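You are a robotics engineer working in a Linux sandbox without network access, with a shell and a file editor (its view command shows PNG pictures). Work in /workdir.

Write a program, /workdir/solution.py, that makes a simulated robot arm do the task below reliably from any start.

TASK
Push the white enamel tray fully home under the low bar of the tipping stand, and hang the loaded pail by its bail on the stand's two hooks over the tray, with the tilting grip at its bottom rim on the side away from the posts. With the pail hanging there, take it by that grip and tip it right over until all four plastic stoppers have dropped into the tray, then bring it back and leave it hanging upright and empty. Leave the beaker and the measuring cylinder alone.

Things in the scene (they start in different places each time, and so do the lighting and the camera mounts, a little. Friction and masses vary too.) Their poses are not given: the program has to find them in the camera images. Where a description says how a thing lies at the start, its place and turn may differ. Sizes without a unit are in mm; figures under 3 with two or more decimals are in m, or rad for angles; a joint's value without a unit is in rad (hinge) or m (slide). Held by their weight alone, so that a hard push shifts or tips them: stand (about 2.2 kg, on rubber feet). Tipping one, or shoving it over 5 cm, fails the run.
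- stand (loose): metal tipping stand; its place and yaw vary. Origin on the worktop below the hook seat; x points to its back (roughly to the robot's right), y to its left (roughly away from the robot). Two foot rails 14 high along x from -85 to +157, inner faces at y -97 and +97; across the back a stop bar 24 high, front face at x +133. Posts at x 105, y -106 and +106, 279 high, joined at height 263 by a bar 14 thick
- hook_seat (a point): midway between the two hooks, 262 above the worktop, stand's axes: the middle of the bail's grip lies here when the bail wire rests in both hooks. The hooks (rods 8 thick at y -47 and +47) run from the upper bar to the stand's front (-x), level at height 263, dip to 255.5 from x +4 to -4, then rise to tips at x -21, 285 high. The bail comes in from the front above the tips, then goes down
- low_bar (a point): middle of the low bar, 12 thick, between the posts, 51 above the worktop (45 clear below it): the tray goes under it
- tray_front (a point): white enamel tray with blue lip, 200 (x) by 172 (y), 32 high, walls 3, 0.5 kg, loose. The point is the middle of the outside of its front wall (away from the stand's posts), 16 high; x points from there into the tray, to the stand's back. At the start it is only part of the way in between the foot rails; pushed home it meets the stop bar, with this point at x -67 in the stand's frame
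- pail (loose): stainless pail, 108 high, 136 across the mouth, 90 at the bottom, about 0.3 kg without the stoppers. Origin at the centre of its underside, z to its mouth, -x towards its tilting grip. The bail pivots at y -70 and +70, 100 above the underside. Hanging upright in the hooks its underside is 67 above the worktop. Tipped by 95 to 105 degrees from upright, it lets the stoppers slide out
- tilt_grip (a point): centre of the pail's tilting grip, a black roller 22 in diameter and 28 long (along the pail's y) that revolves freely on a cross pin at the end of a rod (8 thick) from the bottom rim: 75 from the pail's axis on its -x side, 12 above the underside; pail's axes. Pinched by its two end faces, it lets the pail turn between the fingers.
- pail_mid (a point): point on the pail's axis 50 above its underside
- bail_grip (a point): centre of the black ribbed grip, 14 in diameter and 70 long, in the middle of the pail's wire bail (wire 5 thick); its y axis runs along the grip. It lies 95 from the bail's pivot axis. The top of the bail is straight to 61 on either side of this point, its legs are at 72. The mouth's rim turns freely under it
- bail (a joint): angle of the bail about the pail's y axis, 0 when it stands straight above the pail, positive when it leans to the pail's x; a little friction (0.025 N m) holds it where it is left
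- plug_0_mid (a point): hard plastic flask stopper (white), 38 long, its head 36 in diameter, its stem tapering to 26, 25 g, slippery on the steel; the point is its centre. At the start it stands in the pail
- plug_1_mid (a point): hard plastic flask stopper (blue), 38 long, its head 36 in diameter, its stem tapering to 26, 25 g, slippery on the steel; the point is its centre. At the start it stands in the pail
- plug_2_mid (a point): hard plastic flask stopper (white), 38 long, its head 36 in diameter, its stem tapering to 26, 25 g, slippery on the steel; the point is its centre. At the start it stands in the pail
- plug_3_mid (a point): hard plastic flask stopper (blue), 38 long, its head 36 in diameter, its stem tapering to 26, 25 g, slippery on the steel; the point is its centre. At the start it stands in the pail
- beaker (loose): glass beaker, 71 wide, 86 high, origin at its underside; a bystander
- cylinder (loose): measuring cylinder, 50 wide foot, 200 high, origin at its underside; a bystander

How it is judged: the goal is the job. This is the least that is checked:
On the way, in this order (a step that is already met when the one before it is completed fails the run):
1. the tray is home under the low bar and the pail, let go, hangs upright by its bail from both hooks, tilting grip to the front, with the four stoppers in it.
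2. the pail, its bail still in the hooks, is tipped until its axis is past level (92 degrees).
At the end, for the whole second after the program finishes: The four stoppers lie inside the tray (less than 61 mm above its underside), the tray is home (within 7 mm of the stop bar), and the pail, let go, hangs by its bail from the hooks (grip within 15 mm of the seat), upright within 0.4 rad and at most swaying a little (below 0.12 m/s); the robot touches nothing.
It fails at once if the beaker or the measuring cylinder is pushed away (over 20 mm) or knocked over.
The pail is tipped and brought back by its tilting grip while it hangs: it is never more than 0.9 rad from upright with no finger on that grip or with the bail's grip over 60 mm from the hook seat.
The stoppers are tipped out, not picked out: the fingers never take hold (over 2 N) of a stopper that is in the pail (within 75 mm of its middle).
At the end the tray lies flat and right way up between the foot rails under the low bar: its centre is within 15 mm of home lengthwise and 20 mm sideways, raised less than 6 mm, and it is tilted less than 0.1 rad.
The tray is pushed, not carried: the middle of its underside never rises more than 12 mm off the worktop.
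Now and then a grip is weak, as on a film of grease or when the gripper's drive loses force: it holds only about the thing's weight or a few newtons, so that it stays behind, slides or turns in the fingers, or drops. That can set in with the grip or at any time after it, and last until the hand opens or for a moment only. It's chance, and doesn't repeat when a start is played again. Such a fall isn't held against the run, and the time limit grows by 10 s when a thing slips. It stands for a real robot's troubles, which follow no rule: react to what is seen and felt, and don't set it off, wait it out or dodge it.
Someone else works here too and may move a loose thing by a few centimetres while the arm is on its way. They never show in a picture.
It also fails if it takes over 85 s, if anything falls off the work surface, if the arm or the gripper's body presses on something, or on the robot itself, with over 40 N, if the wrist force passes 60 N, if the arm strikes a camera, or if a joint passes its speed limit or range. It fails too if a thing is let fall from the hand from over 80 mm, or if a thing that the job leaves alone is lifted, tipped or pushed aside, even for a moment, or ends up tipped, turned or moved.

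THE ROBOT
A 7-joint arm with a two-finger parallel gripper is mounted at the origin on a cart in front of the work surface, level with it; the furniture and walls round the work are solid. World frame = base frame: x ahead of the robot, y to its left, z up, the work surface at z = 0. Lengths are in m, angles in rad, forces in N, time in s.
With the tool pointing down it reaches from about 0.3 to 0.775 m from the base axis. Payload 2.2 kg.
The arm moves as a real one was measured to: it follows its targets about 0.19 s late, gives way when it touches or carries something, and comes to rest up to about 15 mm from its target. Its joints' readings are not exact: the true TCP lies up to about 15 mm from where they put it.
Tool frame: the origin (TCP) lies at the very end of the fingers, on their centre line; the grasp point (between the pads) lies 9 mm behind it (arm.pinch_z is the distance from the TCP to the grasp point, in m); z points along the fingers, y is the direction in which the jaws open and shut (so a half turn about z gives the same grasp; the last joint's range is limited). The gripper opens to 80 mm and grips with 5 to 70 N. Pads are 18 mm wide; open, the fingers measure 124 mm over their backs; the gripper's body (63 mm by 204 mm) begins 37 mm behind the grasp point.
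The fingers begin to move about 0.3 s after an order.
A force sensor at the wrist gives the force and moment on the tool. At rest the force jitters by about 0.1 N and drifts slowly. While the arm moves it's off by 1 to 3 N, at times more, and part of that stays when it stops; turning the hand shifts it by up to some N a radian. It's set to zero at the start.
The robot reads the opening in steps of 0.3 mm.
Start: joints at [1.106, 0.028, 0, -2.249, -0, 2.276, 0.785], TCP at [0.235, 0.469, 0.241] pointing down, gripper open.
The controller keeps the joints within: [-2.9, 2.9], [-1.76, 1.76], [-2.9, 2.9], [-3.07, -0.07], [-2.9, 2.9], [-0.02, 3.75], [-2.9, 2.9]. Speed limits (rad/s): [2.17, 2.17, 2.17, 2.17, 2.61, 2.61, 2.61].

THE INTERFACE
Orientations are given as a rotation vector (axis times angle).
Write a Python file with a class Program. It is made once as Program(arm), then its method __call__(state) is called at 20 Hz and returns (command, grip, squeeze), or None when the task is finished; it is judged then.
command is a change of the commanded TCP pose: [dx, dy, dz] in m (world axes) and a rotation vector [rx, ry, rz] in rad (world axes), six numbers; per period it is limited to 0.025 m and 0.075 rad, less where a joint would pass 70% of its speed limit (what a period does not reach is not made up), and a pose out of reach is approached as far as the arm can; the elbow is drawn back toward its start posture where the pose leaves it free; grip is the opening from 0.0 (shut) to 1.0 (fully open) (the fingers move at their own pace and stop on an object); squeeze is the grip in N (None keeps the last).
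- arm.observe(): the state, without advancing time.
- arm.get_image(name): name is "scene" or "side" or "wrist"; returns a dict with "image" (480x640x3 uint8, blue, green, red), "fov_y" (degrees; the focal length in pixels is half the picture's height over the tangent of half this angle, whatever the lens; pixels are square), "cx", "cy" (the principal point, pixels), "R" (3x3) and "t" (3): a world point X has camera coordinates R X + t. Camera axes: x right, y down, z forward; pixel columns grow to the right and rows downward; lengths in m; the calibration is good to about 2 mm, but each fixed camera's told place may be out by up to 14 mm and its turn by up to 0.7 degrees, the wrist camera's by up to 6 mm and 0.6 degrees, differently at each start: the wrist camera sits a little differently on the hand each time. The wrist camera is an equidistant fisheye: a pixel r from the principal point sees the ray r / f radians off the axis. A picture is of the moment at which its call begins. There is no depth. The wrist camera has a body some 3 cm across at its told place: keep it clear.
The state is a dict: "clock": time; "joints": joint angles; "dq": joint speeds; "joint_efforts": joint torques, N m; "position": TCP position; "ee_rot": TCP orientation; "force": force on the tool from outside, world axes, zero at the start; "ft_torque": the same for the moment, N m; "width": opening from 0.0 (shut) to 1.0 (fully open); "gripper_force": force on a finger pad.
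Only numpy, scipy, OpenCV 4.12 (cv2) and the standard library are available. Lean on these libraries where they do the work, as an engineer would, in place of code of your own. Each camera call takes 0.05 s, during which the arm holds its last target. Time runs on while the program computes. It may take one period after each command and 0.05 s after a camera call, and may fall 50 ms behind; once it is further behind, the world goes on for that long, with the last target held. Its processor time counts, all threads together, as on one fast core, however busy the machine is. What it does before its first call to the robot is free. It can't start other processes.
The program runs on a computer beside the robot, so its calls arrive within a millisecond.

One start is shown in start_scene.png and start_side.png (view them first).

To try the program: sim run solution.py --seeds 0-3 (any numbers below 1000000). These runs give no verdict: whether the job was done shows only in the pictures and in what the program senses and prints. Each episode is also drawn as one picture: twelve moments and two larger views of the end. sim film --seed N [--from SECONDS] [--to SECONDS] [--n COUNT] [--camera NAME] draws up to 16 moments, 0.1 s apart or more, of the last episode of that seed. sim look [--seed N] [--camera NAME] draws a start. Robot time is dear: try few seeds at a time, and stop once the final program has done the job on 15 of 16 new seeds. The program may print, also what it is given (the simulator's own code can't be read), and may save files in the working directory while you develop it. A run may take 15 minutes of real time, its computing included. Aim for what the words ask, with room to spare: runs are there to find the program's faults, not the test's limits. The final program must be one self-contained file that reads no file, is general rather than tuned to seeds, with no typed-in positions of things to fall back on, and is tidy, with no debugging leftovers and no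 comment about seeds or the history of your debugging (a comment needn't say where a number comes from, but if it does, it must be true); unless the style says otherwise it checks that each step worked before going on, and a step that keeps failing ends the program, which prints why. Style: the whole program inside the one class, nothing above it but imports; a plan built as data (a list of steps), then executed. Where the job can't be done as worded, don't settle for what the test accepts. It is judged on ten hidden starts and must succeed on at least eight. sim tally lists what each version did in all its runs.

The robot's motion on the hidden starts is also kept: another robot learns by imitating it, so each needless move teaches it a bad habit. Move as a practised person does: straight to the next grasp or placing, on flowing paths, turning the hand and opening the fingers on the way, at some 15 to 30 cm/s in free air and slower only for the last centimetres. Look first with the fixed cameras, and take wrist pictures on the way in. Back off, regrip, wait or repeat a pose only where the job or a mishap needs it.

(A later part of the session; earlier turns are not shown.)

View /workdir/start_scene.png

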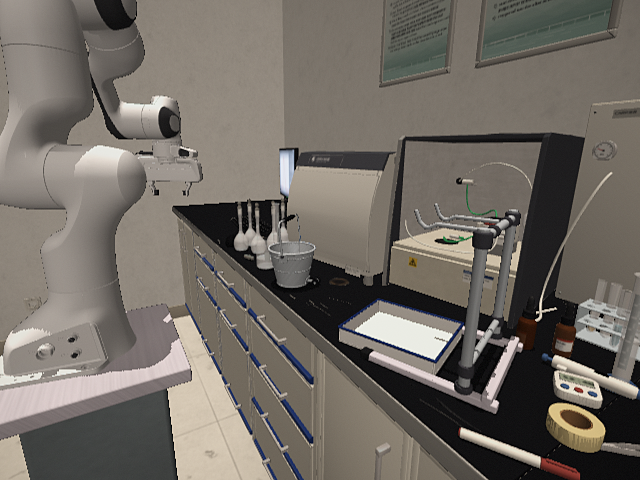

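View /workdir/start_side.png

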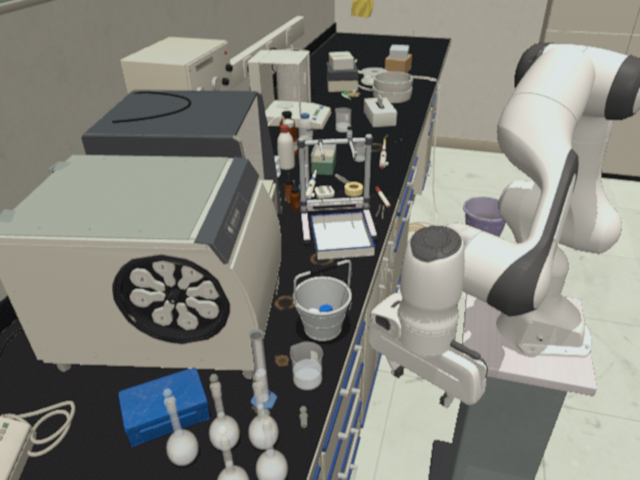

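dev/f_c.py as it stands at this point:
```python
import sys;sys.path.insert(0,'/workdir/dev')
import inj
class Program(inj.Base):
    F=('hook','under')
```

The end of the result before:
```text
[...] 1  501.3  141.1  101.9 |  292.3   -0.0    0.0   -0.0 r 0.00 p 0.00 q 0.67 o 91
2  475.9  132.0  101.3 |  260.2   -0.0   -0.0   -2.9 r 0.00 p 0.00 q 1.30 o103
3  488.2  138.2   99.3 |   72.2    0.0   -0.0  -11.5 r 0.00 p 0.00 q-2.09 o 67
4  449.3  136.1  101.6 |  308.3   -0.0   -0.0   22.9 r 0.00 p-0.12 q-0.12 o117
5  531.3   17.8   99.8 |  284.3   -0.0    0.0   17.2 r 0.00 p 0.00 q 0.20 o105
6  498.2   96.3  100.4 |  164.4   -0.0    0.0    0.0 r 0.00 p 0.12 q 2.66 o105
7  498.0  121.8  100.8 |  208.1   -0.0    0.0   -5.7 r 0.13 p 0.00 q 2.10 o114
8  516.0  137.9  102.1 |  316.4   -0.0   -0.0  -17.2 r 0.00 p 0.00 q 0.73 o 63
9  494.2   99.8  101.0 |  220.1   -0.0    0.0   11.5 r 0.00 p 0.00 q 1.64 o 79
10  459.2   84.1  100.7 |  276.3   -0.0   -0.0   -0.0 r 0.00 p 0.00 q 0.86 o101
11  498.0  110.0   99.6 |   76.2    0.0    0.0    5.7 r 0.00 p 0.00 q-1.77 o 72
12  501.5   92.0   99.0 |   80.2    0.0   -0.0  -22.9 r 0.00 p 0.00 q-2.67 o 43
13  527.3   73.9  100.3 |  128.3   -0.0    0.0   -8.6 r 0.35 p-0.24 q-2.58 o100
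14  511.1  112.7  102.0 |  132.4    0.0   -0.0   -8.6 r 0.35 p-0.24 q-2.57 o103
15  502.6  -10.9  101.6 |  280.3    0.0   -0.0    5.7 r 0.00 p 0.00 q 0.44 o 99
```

```bash
cd /workdir; rm data/run_*; sim run dev/dbg.py --seeds 14,15; sim run dev/f_c.py --seeds 12
```

```text
seed 14: ran (59.73 s, 1.13 s of it while the program computed)
  peaks (forces smoothed over 0.04 s; joint_speed as a share of its limit): {'wrist_N': 11.17, 'joint_speed': 0.56}
  printed:
    9.6 s, reach bail: no steady sight of the thing to reach for
    13.8 s, hang pail: it slipped from the fingers
    24.2 s, reach bail: no steady sight of the thing to reach for
    34.3 s, reach bail: no steady sight of the thing to reach for
    survey@0.0 reach bail@0.5 REC reach bail@9.6 reach bail@10.7 raise bail@12.1 take pail@13.4 hang pail@13.6 REC hang pail@13.8 reach bail@15.2 REC reach bail@24.2 reach bail@25.3 REC reach bail@34.3 reach bail@35.4 take pail@36.9 hang pail@37.8 push tray@43.7 pinch grip@48.7 tip pail@50.4 bring back@54.0 withdraw@56.5
    data/run_25311463.pkl q7 -2.85..0.79
seed 15: ran (28.72 s, 0.42 s of it while the program computed)
  peaks (forces smoothed over 0.04 s; joint_speed as a share of its limit): {'wrist_N': 9.88, 'joint_speed': 0.57}
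  printed:
    survey@0.0 reach bail@0.6 raise bail@4.8 take pail@6.1 hang pail@6.2 push tray@12.4 pinch grip@17.6 tip pail@19.4 bring back@23.1 withdraw@25.5
    data/run_25306459.pkl q7 -2.84..0.79
seed 14 drawn, picture: /workdir/pics/film_37_14.png
seed 15 drawn, picture: /workdir/pics/film_37_15.png
2 run
seed 12: ran (36.11 s, 0.21 s of it while the program computed)
  peaks (forces smoothed over 0.04 s; joint_speed as a share of its limit): {'wrist_N': 9.9, 'joint_speed': 0.68}
  printed:
    inject hook 8.95
    23.3 s, withdraw: a stopper is still in the pail
    survey@0.0 reach bail@0.3 take pail@4.0 hang pail@5.0 push tray@10.3 pinch grip@15.4 tip pail@17.1 bring back@19.6 withdraw@21.6 REC withdraw@23.3 pinch grip@23.4 tip pail@26.9 bring back@30.5 withdraw@33.0
    data/run_25464340.pkl q7 -2.55..0.79
seed 12 drawn, picture: /workdir/pics/film_38_12.png
1 run
```

```bash
cd /workdir/dev; python3 an.py f 1463 0 5 | awk 'NR<60'; python3 an.py l 1463 0 5 4; python3 an.py l 1463 11.5 14.2 2; python3 an.py l 6459 4 7 2;  python3 an.py p 1463 1.5 5.5; cp ../pics/z.png ../pics/z1.png; python3 an.py p 1463 14 19
```

View /workdir/pics/z1.png

View /workdir/pics/z.png

```text
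 0.00   0 survey     pads  S 1.00  237.6  466.7  251.7 |   63.3   -0.0   -0.1    0.0 128ms
 0.00   1 survey     pail    0.83  532.8   65.0   99.7 |    0.0    0.0    0.0    0.0   4ms
 0.00   2 survey     pail    0.80  521.9   83.0  100.8 |   -0.0   -0.0    0.0    0.0   4ms
 2.46   3 reach bail pail    0.22  526.7   70.1   99.5 |  128.3    0.1    0.1   -8.6   4ms
 2.46   3 reach bail pail  S 0.72  538.9   46.3  101.3 |  128.3    1.0   -0.5   -8.6  20ms
 2.76   4 reach bail pail    0.73  537.1   47.0  102.0 |  128.3    2.0   -0.1   -8.6   8ms
 2.76   4 reach bail pail  S 0.71  537.2   47.0  102.0 |  128.3    2.0   -0.1   -8.6  24ms
 3.06   5 reach bail pail    0.68  535.9   47.2  100.9 |  128.3    2.2    0.2   -8.6   4ms
 3.06   5 reach bail pail  S 0.68  536.0   47.2  100.7 |  128.3    2.2    0.2   -8.6  24ms
 3.06   5 reach bail pail    0.47  534.4   46.2  101.2 |  129.5    2.0    0.2   -7.5   8ms
 3.06   5 reach bail pail  S 0.41  535.2   47.3  100.5 |  104.0    2.2    0.2  -27.5  12ms
 3.36   6 reach bail pail    0.64  534.4   47.6  100.6 |  128.3    2.2    0.1   -8.6   4ms
 3.36   6 reach bail pail  S 0.82  536.7   43.1   90.0 |  128.3    1.8    0.4   -8.6  20ms
 3.36   6 reach bail pail    0.54  535.4   42.0   90.0 |  129.6    1.7    0.4   -7.1   4ms
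 3.36   6 reach bail pail  S 0.42  536.0   43.8   90.4 |  131.9    1.7    0.4   -6.8  14ms
 3.66   7 reach bail pail    0.68  533.4   42.1   98.8 |  128.3    1.8    0.5   -8.6   4ms
 3.66   7 reach bail pail  S 0.89  534.0   45.5   87.4 |  128.3    1.6    0.7   -8.6  20ms
 3.66   7 reach bail pail    0.53  533.6   44.3   87.7 |  128.5    1.4    0.7   -6.4   4ms
 3.66   7 reach bail pail  S 0.53  534.0   47.5   88.7 |  129.8    1.6    0.7   -7.0  12ms
 3.96   8 reach bail pail    0.64  533.0   43.6   97.6 |  128.3    1.6    0.7   -8.6   8ms
 3.96   8 reach bail pail  S 0.91  532.2   47.8   86.6 |  128.3    1.2    0.9   -8.6  16ms
 3.96   8 reach bail pail    0.47  531.6   47.8   86.8 |  128.7    1.2    0.9   -6.6   8ms
 3.96   8 reach bail pail  S 0.42  531.0   48.5   87.2 |  130.0    1.2    0.9   -6.5  12ms
 4.26   9 reach bail pail    0.89  531.7   48.4   86.6 |  128.3    1.0    1.1   -8.6   4ms
 4.26   9 reach bail pail    0.16  532.1   49.0   86.6 |  129.1    1.1    1.1   -8.8   8ms
 4.26   9 reach bail pail  S 0.44  530.3   49.6   87.4 |  129.5    1.0    1.1   -6.7  20ms
 4.56  10 reach bail pail    0.89  531.7   48.3   86.6 |  128.3    0.8    1.3   -8.6   8ms
 4.56  10 reach bail pail    0.26  531.5   48.8   86.8 |  128.9    0.8    1.3   -9.0   8ms
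 4.56  10 reach bail pail  S 0.35  530.5   49.4   87.5 |  129.4    0.8    1.3   -6.8  24ms
 4.86  11 reach bail pail    0.93  531.9   48.5   86.5 |  128.3    0.5    1.5   -8.6   8ms
 4.86  11 reach bail pail    0.23  531.7   49.0   86.7 |  129.1    0.5    1.5   -9.2   4ms
 4.86  11 reach bail pail  S 0.34  527.3   48.4   87.6 |  129.3    0.3    1.5   -7.4  20ms
 0.00 survey     g [-754.8 -220.2  250.8] h [-754.8 -220.2  250.8] [0. 0. 0.] trim [0. 0. 0.] F [0. 0. 0.] w 80.0 0
 0.66 reach bail g [-742.6 -215.   251.8] h [-754.5 -220.   250.8] [-3.9 -0.3  0.4] trim [ 0.2 -0.4  0. ] F [-0.4 -0.5  0.3] w 80.0 0
 0.86 reach bail g [-712.3 -201.7  254.3] h [-745.8 -211.7  251. ] [-9.8 -1.1  1.2] trim [-0.4 -0.6  0.1] F [-0.9 -0.4 -0.2] w 77.9 0
 1.06 reach bail g [-678.4 -187.   257.1] h [-718.6 -196.6  252.2] [-11.4  -1.1   1.8] trim [-1.  -1.1  0.3] F [-0.6 -0.3 -0.7] w 61.6 0
 1.26 reach bail g [-644.5 -172.2  259.9] h [-681.6 -180.5  255.9] [-11.7  -1.    1.7] trim [-1.9 -1.4  0.5] F [-0.6 -0.3 -0.7] w 60.1 0
 1.46 reach bail g [-610.5 -157.4  262.7] h [-645.9 -166.8  258.2] [-11.8  -1.3   1.4] trim [-2.8 -1.5  0.6] F [0.8 0.6 0.4] w 60.1 0
 1.66 reach bail g [-576.6 -142.6  265.5] h [-609.9 -156.8  259.2] [-11.9  -0.7   1.8] trim [-3.3 -1.2  0.9] F [-0.2  0.2 -0.8] w 60.1 0
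 1.86 reach bail g [-542.6 -127.8  268.4] h [-575.4 -145.3  262.2] [-11.9  -0.7   1.6] trim [-3.4 -0.6  1.3] F [ 0.3 -0.8 -0.3] w 60.1 0
 2.06 reach bail g [-508.7 -113.   271.2] h [-543.7 -131.8  270.1] [-11.9  -1.3   0.9] trim [-3.3 -0.2  1.3] F [-1.3  0.2  0.4] w 60.1 0
 2.26 reach bail g [-474.8  -98.2  274. ] h [-509.1 -120.7  273. ] [-11.8  -1.3   0.7] trim [-2.8  0.2  1. ] F [-0.3 -0.7  0.3] w 60.1 0
 2.46 reach bail g [-440.   -83.3  276.8] h [-475.4 -106.5  274.2] [-11.7  -1.3   0.9] trim [-2.1  0.7  0.9] F [-0.5 -0.5 -0.6] w 60.1 0
 2.71 reach bail g [-402.8  -68.3  279.6] h [-438.8  -88.9  276.5] [-10.4  -1.2   1.1] trim [-1.3  0.9  0.9] F [-0.2  0.   0.3] w 60.1 0
 2.96 reach bail g [-366.1  -53.3  282.6] h [-400.1  -72.   279.3] [-10.   -1.    1.5] trim [-0.6  1.   0.9] F [-0.8 -0.8 -0.1] w 60.1 0
 3.21 reach bail g [-329.4  -38.5  285.3] h [-360.6  -55.1  282.6] [-9.4 -0.8  1.6] trim [-0.1  1.2  1. ] F [-0.   0.3 -0. ] w 60.1 0
 3.46 reach bail g [-295.7  -25.7  284.2] h [-322.   -39.3  285.5] [-7.3 -0.4  1.1] trim [0.3 1.3 1.1] F [0.5 0.6 0.1] w 60.1 0
 3.66 reach bail g [-273.9  -18.4  280.2] h [-295.3  -27.8  286.7] [-6.4 -0.3  0.7] trim [0.7 1.4 0.9] F [-1.1 -0.5 -0.3] w 60.1 0
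 3.91 reach bail g [-265.9  -16.5  277.2] h [-270.3  -19.2  281.3] [-3.2 -0.1 -0.1] trim [0.8 1.8 0.5] F [-0.1  0.1 -0.1] w 60.1 0
 4.16 reach bail g [-265.8  -17.6  275.5] h [-262.5  -17.5  274.5] [-1.3 -0.1 -1.2] trim [0.9 3.  1. ] F [-0.1 -0.1 -0.3] w 60.1 0
 4.41 reach bail g [-266.4  -18.3  275.5] h [-264.   -15.1  273.9] [-0.5  0.  -1.1] trim [-0.1  4.1  1.8] F [-0.2 -0.1 -0.6] w 60.1 0
 4.66 reach bail g [-266.2  -18.7  275.6] h [-266.2  -13.9  276.5] [-0.2  0.1 -0.5] trim [-2.3  4.1  2. ] F [-0.3  0.1 -0. ] w 60.1 0
 4.86 reach bail g [-266.1  -18.8  275.4] h [-266.   -15.6  277.5] [-0.2  0.1 -0.2] trim [-4.2  3.7  1.1] F [-0.4  0.2 -0. ] w 60.1 0
11.50 reach bail g [-267.8  -23.7  227.9] h [-275.3  -24.   258.5] [-0.1 -0.9 -0.3] trim [-2.2  0.5 -2.5] F [-0.6 -0.2  0.1] w 60.1 0
11.65 reach bail g [-268.5  -24.   217.2] h [-273.3  -25.2  229.2] [ 0.  -0.5 -0.7] trim [-2.   0.1 -1.9] F [-0.7  0.7 -1. ] w 60.1 0
11.75 reach bail g [-268.9  -24.2  210.3] h [-272.   -26.6  215.3] [ 0.  -0.5 -1. ] trim [-1.7 -0.1 -1.2] F [ 0.4 -0.1 -0.7] w 60.1 0
11.85 reach bail g [-269.8  -24.3  205.8] h [-271.3  -27.2  207.1] [-0.  -0.5 -1.2] trim [-1.2 -0.4  0.1] F [-0.2  0.4 -0.9] w 60.1 0
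12.00 reach bail g [-271.   -24.5  202.9] h [-270.8  -27.5  201.3] [-0.1 -0.3 -1.3] trim [-0.7 -0.6  1.3] F [-0.2  0.  -0.3] w 60.1 0
12.10 raise bail g [-271.   -24.5  202.9] h [-271.   -27.3  200.1] [-0.1 -0.3 -1.2] trim [-0.1 -0.7  2.3] F [-0.1 -0.  -0.1] w 60.1 0
12.20 raise bail g [-271.   -24.5  202.9] h [-271.2  -27.   199.7] [-0.  -0.2 -1. ] trim [ 0.5 -0.7  3.3] F [-0.1  0.1 -0.3] w 60.1 0
12.30 raise bail g [-271.   -24.5  202.9] h [-271.4  -26.4  199.8] [ 0.  -0.2 -0.9] trim [ 1.  -0.7  4. ] F [-0.2  0.4  0. ] w 60.1 0
12.40 raise bail g [-271.   -24.5  202.9] h [-271.6  -25.7  200. ] [ 0.  -0.2 -0.7] trim [ 1.4 -0.7  4.8] F [-0.3 -0.1 -0. ] w 57.8 0
12.50 raise bail g [-271.   -24.5  202.9] h [-271.7  -25.   200.1] [ 0.  -0.1 -0.5] trim [ 1.6 -0.9  5.5] F [-0.1  0.3 -0.2] w 49.3 0
12.60 raise bail g [-271.   -24.5  202.9] h [-271.5  -24.5  200.2] [-0.  -0.1 -0.3] trim [ 1.6 -1.   6.2] F [-0.2  0.2  0. ] w 39.5 0
12.70 raise bail g [-271.   -24.5  202.9] h [-271.3  -24.   200.4] [-0.  -0.  -0.2] trim [ 1.5 -1.1  6.8] F [-0.2  0.3  0. ] w 29.4 0
12.80 raise bail g [-272.6  -25.1  201.1] h [-271.   -23.7  200.4] [-0.1  1.6 -0.1] trim [ 1.4 -1.2  7.4] F [-0.5  0.3 -0.2] w 20.6 0
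12.90 raise bail g [-274.6  -26.1  201.2] h [-271.   -23.7  200.4] [-0.1  5.2 -0.1] trim [ 1.2 -1.2  8. ] F [-0.3  0.3  0.1] w 18.6 0
13.00 raise bail g [-276.6  -27.1  201.8] h [-273.5  -24.3  199.7] [-0.1  7.8  0.2] trim [ 1.1 -1.4  8.4] F [-1.   0.1 -0.2] w 18.4 0
13.10 raise bail g [-277.8  -27.8  202.2] h [-276.2  -26.4  200. ] [-0.2  7.1  0.4] trim [ 1.1 -1.6  8.5] F [-0.9  0.4 -0.4] w 18.4 0
13.20 raise bail g [-278.6  -28.2  202.4] h [-276.3  -28.4  202.7] [-0.2  5.4  0.4] trim [ 1.2 -1.6  8.5] F [-0.5  0.3 -0. ] w 18.4 0
13.30 raise bail g [-279.1  -28.5  202.6] h [-275.4  -29.3  205.7] [-0.3  4.   0.6] trim [ 1.3 -1.4  8.2] F [0.3 0.2 0.2] w 18.4 0
13.40 take pail  g [-279.3  -28.6  202.6] h [-275.1  -29.8  207.8] [-0.3  2.7  0.8] trim [ 1.5 -1.   7.5] F [ 0.3 -0.2 -0.1] w 18.4 0
13.50 take pail  g [-279.3  -28.6  202.6] h [-275.8  -30.3  208.7] [-0.2  1.7  0.9] trim [ 1.6 -0.4  6.5] F [ 0.3 -0.1 -0.2] w 18.4 0
13.60 hang pail  g [-279.   -28.8  208.6] h [-276.3  -30.3  208.6] [-0.1  1.1  0.8] trim [1.9 0.4 5.2] F [ 0.5 -0.   0.3] w 18.4 0
13.70 hang pail  g [-278.2  -29.3  222.5] h [-277.   -29.9  208.6] [-0.   0.6  0.5] trim [2.1 1.1 3.7] F [ 0.4 -0.  -1.2] w 18.4 0
13.80 hang pail  g [-277.   -30.1  242.3] h [-277.4  -27.8  212.5] [0.1 0.2 0.1] trim [2.  1.5 2.5] F [-0.  -0.1 -1.4] w 12.3 1
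13.90 REC hang pail g [-277.   -30.1  242.3] h [-277.2  -25.7  222.3] [ 0.1  0.2 -0.1] trim [1.7 1.5 2.1] F [-0.2  0.6 -1.2] w 3.0 0
14.00 REC hang pail g [-277.   -30.1  242.3] h [-276.5  -23.7  237.2] [0.1 0.4 0. ] trim [1.3 1.5 2.1] F [-0.2  0.9  0.6] w 0.5 0
14.10 REC hang pail g [-277.   -30.1  242.3] h [-276.   -23.   247.4] [0.1 0.6 0.5] trim [0.3 1.4 1.6] F [-0.4  0.4  0.4] w 0.5 0
14.20 REC hang pail g [-277.   -30.1  242.3] h [-275.9  -23.2  250.5] [0.1 0.7 0.6] trim [-1.5  1.3 -0.4] F [-0.2  0.   0.3] w 2.5 0
 4.01 reach bail g [-349.     6.5  256.6] h [-351.1    4.5  288.2] [-3.   0.1  0.3] trim [0.6 2.4 0.5] F [ 0.6 -0.7  1.3] w 60.1 0
 4.11 reach bail g [-349.6    6.1  237. ] h [-347.8    6.5  274.2] [-1.5  0.1 -0.1] trim [0.6 2.5 0.3] F [ 0.9 -1.   0.7] w 60.1 0
 4.21 reach bail g [-350.4    5.4  222.4] h [-347.     7.7  256.6] [-0.8  0.1 -0.2] trim [0.5 2.7 0.3] F [ 0.2 -0.6  0.7] w 60.1 0
 4.36 reach bail g [-351.3    4.7  212.6] h [-347.1    6.3  228. ] [-0.3 -0.  -0.7] trim [0.4 2.9 0.6] F [ 1.2 -0.8 -0.6] w 60.1 0
 4.46 reach bail g [-351.9    4.3  206.4] h [-347.8    5.4  215. ] [-0.3 -0.  -1. ] trim [0.3 3.1 1. ] F [ 0.5 -0.7 -0.1] w 60.1 0
 4.61 reach bail g [-353.3    3.4  202.5] h [-349.9    4.1  203.4] [-0.2 -0.1 -1.1] trim [0.4 3.4 2. ] F [ 0.3 -0.8 -0.2] w 60.1 0
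 4.71 reach bail g [-354.2    2.8  200. ] h [-351.1    3.4  200.2] [-0.2 -0.1 -1.2] trim [0.4 3.6 2.8] F [ 0.5 -0.4 -0.2] w 60.1 0
 4.81 raise bail g [-354.2    2.8  200. ] h [-353.     2.9  198.8] [-0.2 -0.2 -1. ] trim [0.5 3.7 3.6] F [ 0.5 -0.6  0.1] w 60.1 0
 4.91 raise bail g [-354.2    2.8  200. ] h [-355.1    2.6  197.8] [-0.2 -0.2 -0.8] trim [0.6 3.5 4.3] F [ 0.5 -0.2  0.1] w 60.1 0
 5.01 raise bail g [-354.2    2.8  200. ] h [-356.3    2.8  197.6] [-0.1 -0.2 -0.7] trim [0.7 3.1 4.9] F [ 0.3 -0.4  0.7] w 60.1 0
 5.11 raise bail g [-354.2    2.8  200. ] h [-356.5    3.3  197.5] [-0.1 -0.2 -0.6] trim [0.7 2.5 5.5] F [ 0.6 -0.6  0.7] w 57.8 0
 5.21 raise bail g [-354.2    2.8  200. ] h [-356.1    3.9  197.5] [-0.2 -0.2 -0.4] trim [0.5 2.  6.1] F [ 0.7 -0.5  0.4] w 49.3 0
 5.31 raise bail g [-354.2    2.8  200. ] h [-355.5    4.4  197.5] [-0.3 -0.2 -0.2] trim [0.2 1.6 6.7] F [ 0.6 -0.4  0.6] w 39.5 0
 5.41 raise bail g [-354.2    2.8  200. ] h [-355.     4.8  197.4] [-0.4 -0.3 -0.1] trim [-0.2  1.3  7.4] F [ 0.8 -0.5  0.5] w 29.4 0
 5.51 raise bail g [-356.3    1.2  198.9] h [-354.7    4.9  197.4] [-0.3  1.3 -0.1] trim [-0.7  1.1  8. ] F [ 0.6 -0.6  0.4] w 20.6 0
 5.61 raise bail g [-359.8   -1.4  199.6] h [-355.1    4.5  197.5] [-0.3  4.7 -0. ] trim [-1.2  0.8  8.6] F [ 0.9 -0.7 -0.2] w 18.6 0
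 5.71 raise bail g [-362.5   -3.4  200.3] h [-357.9    3.5  197.4] [0.1 6.4 0.2] trim [-1.5  0.5  9. ] F [ 1.1 -0.1  0.9] w 18.4 0
 5.81 raise bail g [-364.2   -4.7  200.7] h [-361.6   -0.6  197.9] [0.3 5.6 0.3] trim [-1.6  0.2  9.2] F [ 0.8 -0.9  0.1] w 18.4 0
 5.91 raise bail g [-365.3   -5.6  201. ] h [-363.1   -3.8  199.8] [0.4 4.3 0.3] trim [-1.5  0.1  9.2] F [ 1.2 -0.5  0. ] w 18.4 0
 6.01 raise bail g [-365.9   -6.1  201.2] h [-363.5   -5.3  201.7] [0.4 3.2 0.4] trim [-1.4  0.1  9.1] F [ 0.6 -0.4  0. ] w 18.4 0
 6.11 take pail  g [-365.9   -6.1  201.2] h [-363.9   -6.1  202.7] [0.4 2.  0.5] trim [-1.3  0.3  8.9] F [ 1.  -0.6  0.5] w 18.4 0
 6.21 hang pail  g [-365.9   -6.1  203.1] h [-364.3   -6.5  203.2] [0.4 1.3 0.6] trim [-1.2  0.6  8.5] F [ 0.6 -0.3  0.5] w 18.4 0
 6.31 hang pail  g [-365.7   -6.   213.1] h [-364.6   -6.7  203.5] [0.3 0.8 0.6] trim [-1.1  0.9  7.9] F [ 0.8 -0.4  0.4] w 18.4 0
 6.41 hang pail  g [-365.3   -6.   231. ] h [-365.    -5.9  205.9] [0.2 0.3 0.5] trim [-1.1  1.2  7.1] F [ 1.1 -0.3 -1. ] w 16.3 0
 6.51 hang pail  g [-363.6   -6.1  247.8] h [-365.9   -5.1  213.8] [ 1.4 -0.2  0.2] trim [-1.3  1.2  6.6] F [ 0.9 -0.3 -5.1] w 12.6 40
 6.61 hang pail  g [-360.3   -6.3  260.2] h [-367.    -5.   226.4] [ 4.4 -0.7 -0.2] trim [-1.3  1.1  6.5] F [-0.5 -0.5 -4.5] w 12.6 40
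 6.71 hang pail  g [-355.4   -6.6  268.3] h [-365.4   -4.6  243.1] [ 7.9 -0.6 -0.3] trim [-1.4  1.   6.7] F [ 0.3 -0.3 -3.1] w 12.6 40
 6.81 hang pail  g [-349.    -7.   271.8] h [-361.3   -4.7  259.2] [11.3 -0.3 -0.1] trim [-1.5  0.9  6.6] F [-0.  -0.7 -3. ] w 12.6 40
 6.91 hang pail  g [-341.7   -7.4  273. ] h [-355.9   -5.7  270.7] [13.7 -0.1  0.4] trim [-1.6  0.9  6.4] F [-0.3 -0.3 -2.1] w 12.6 40
```

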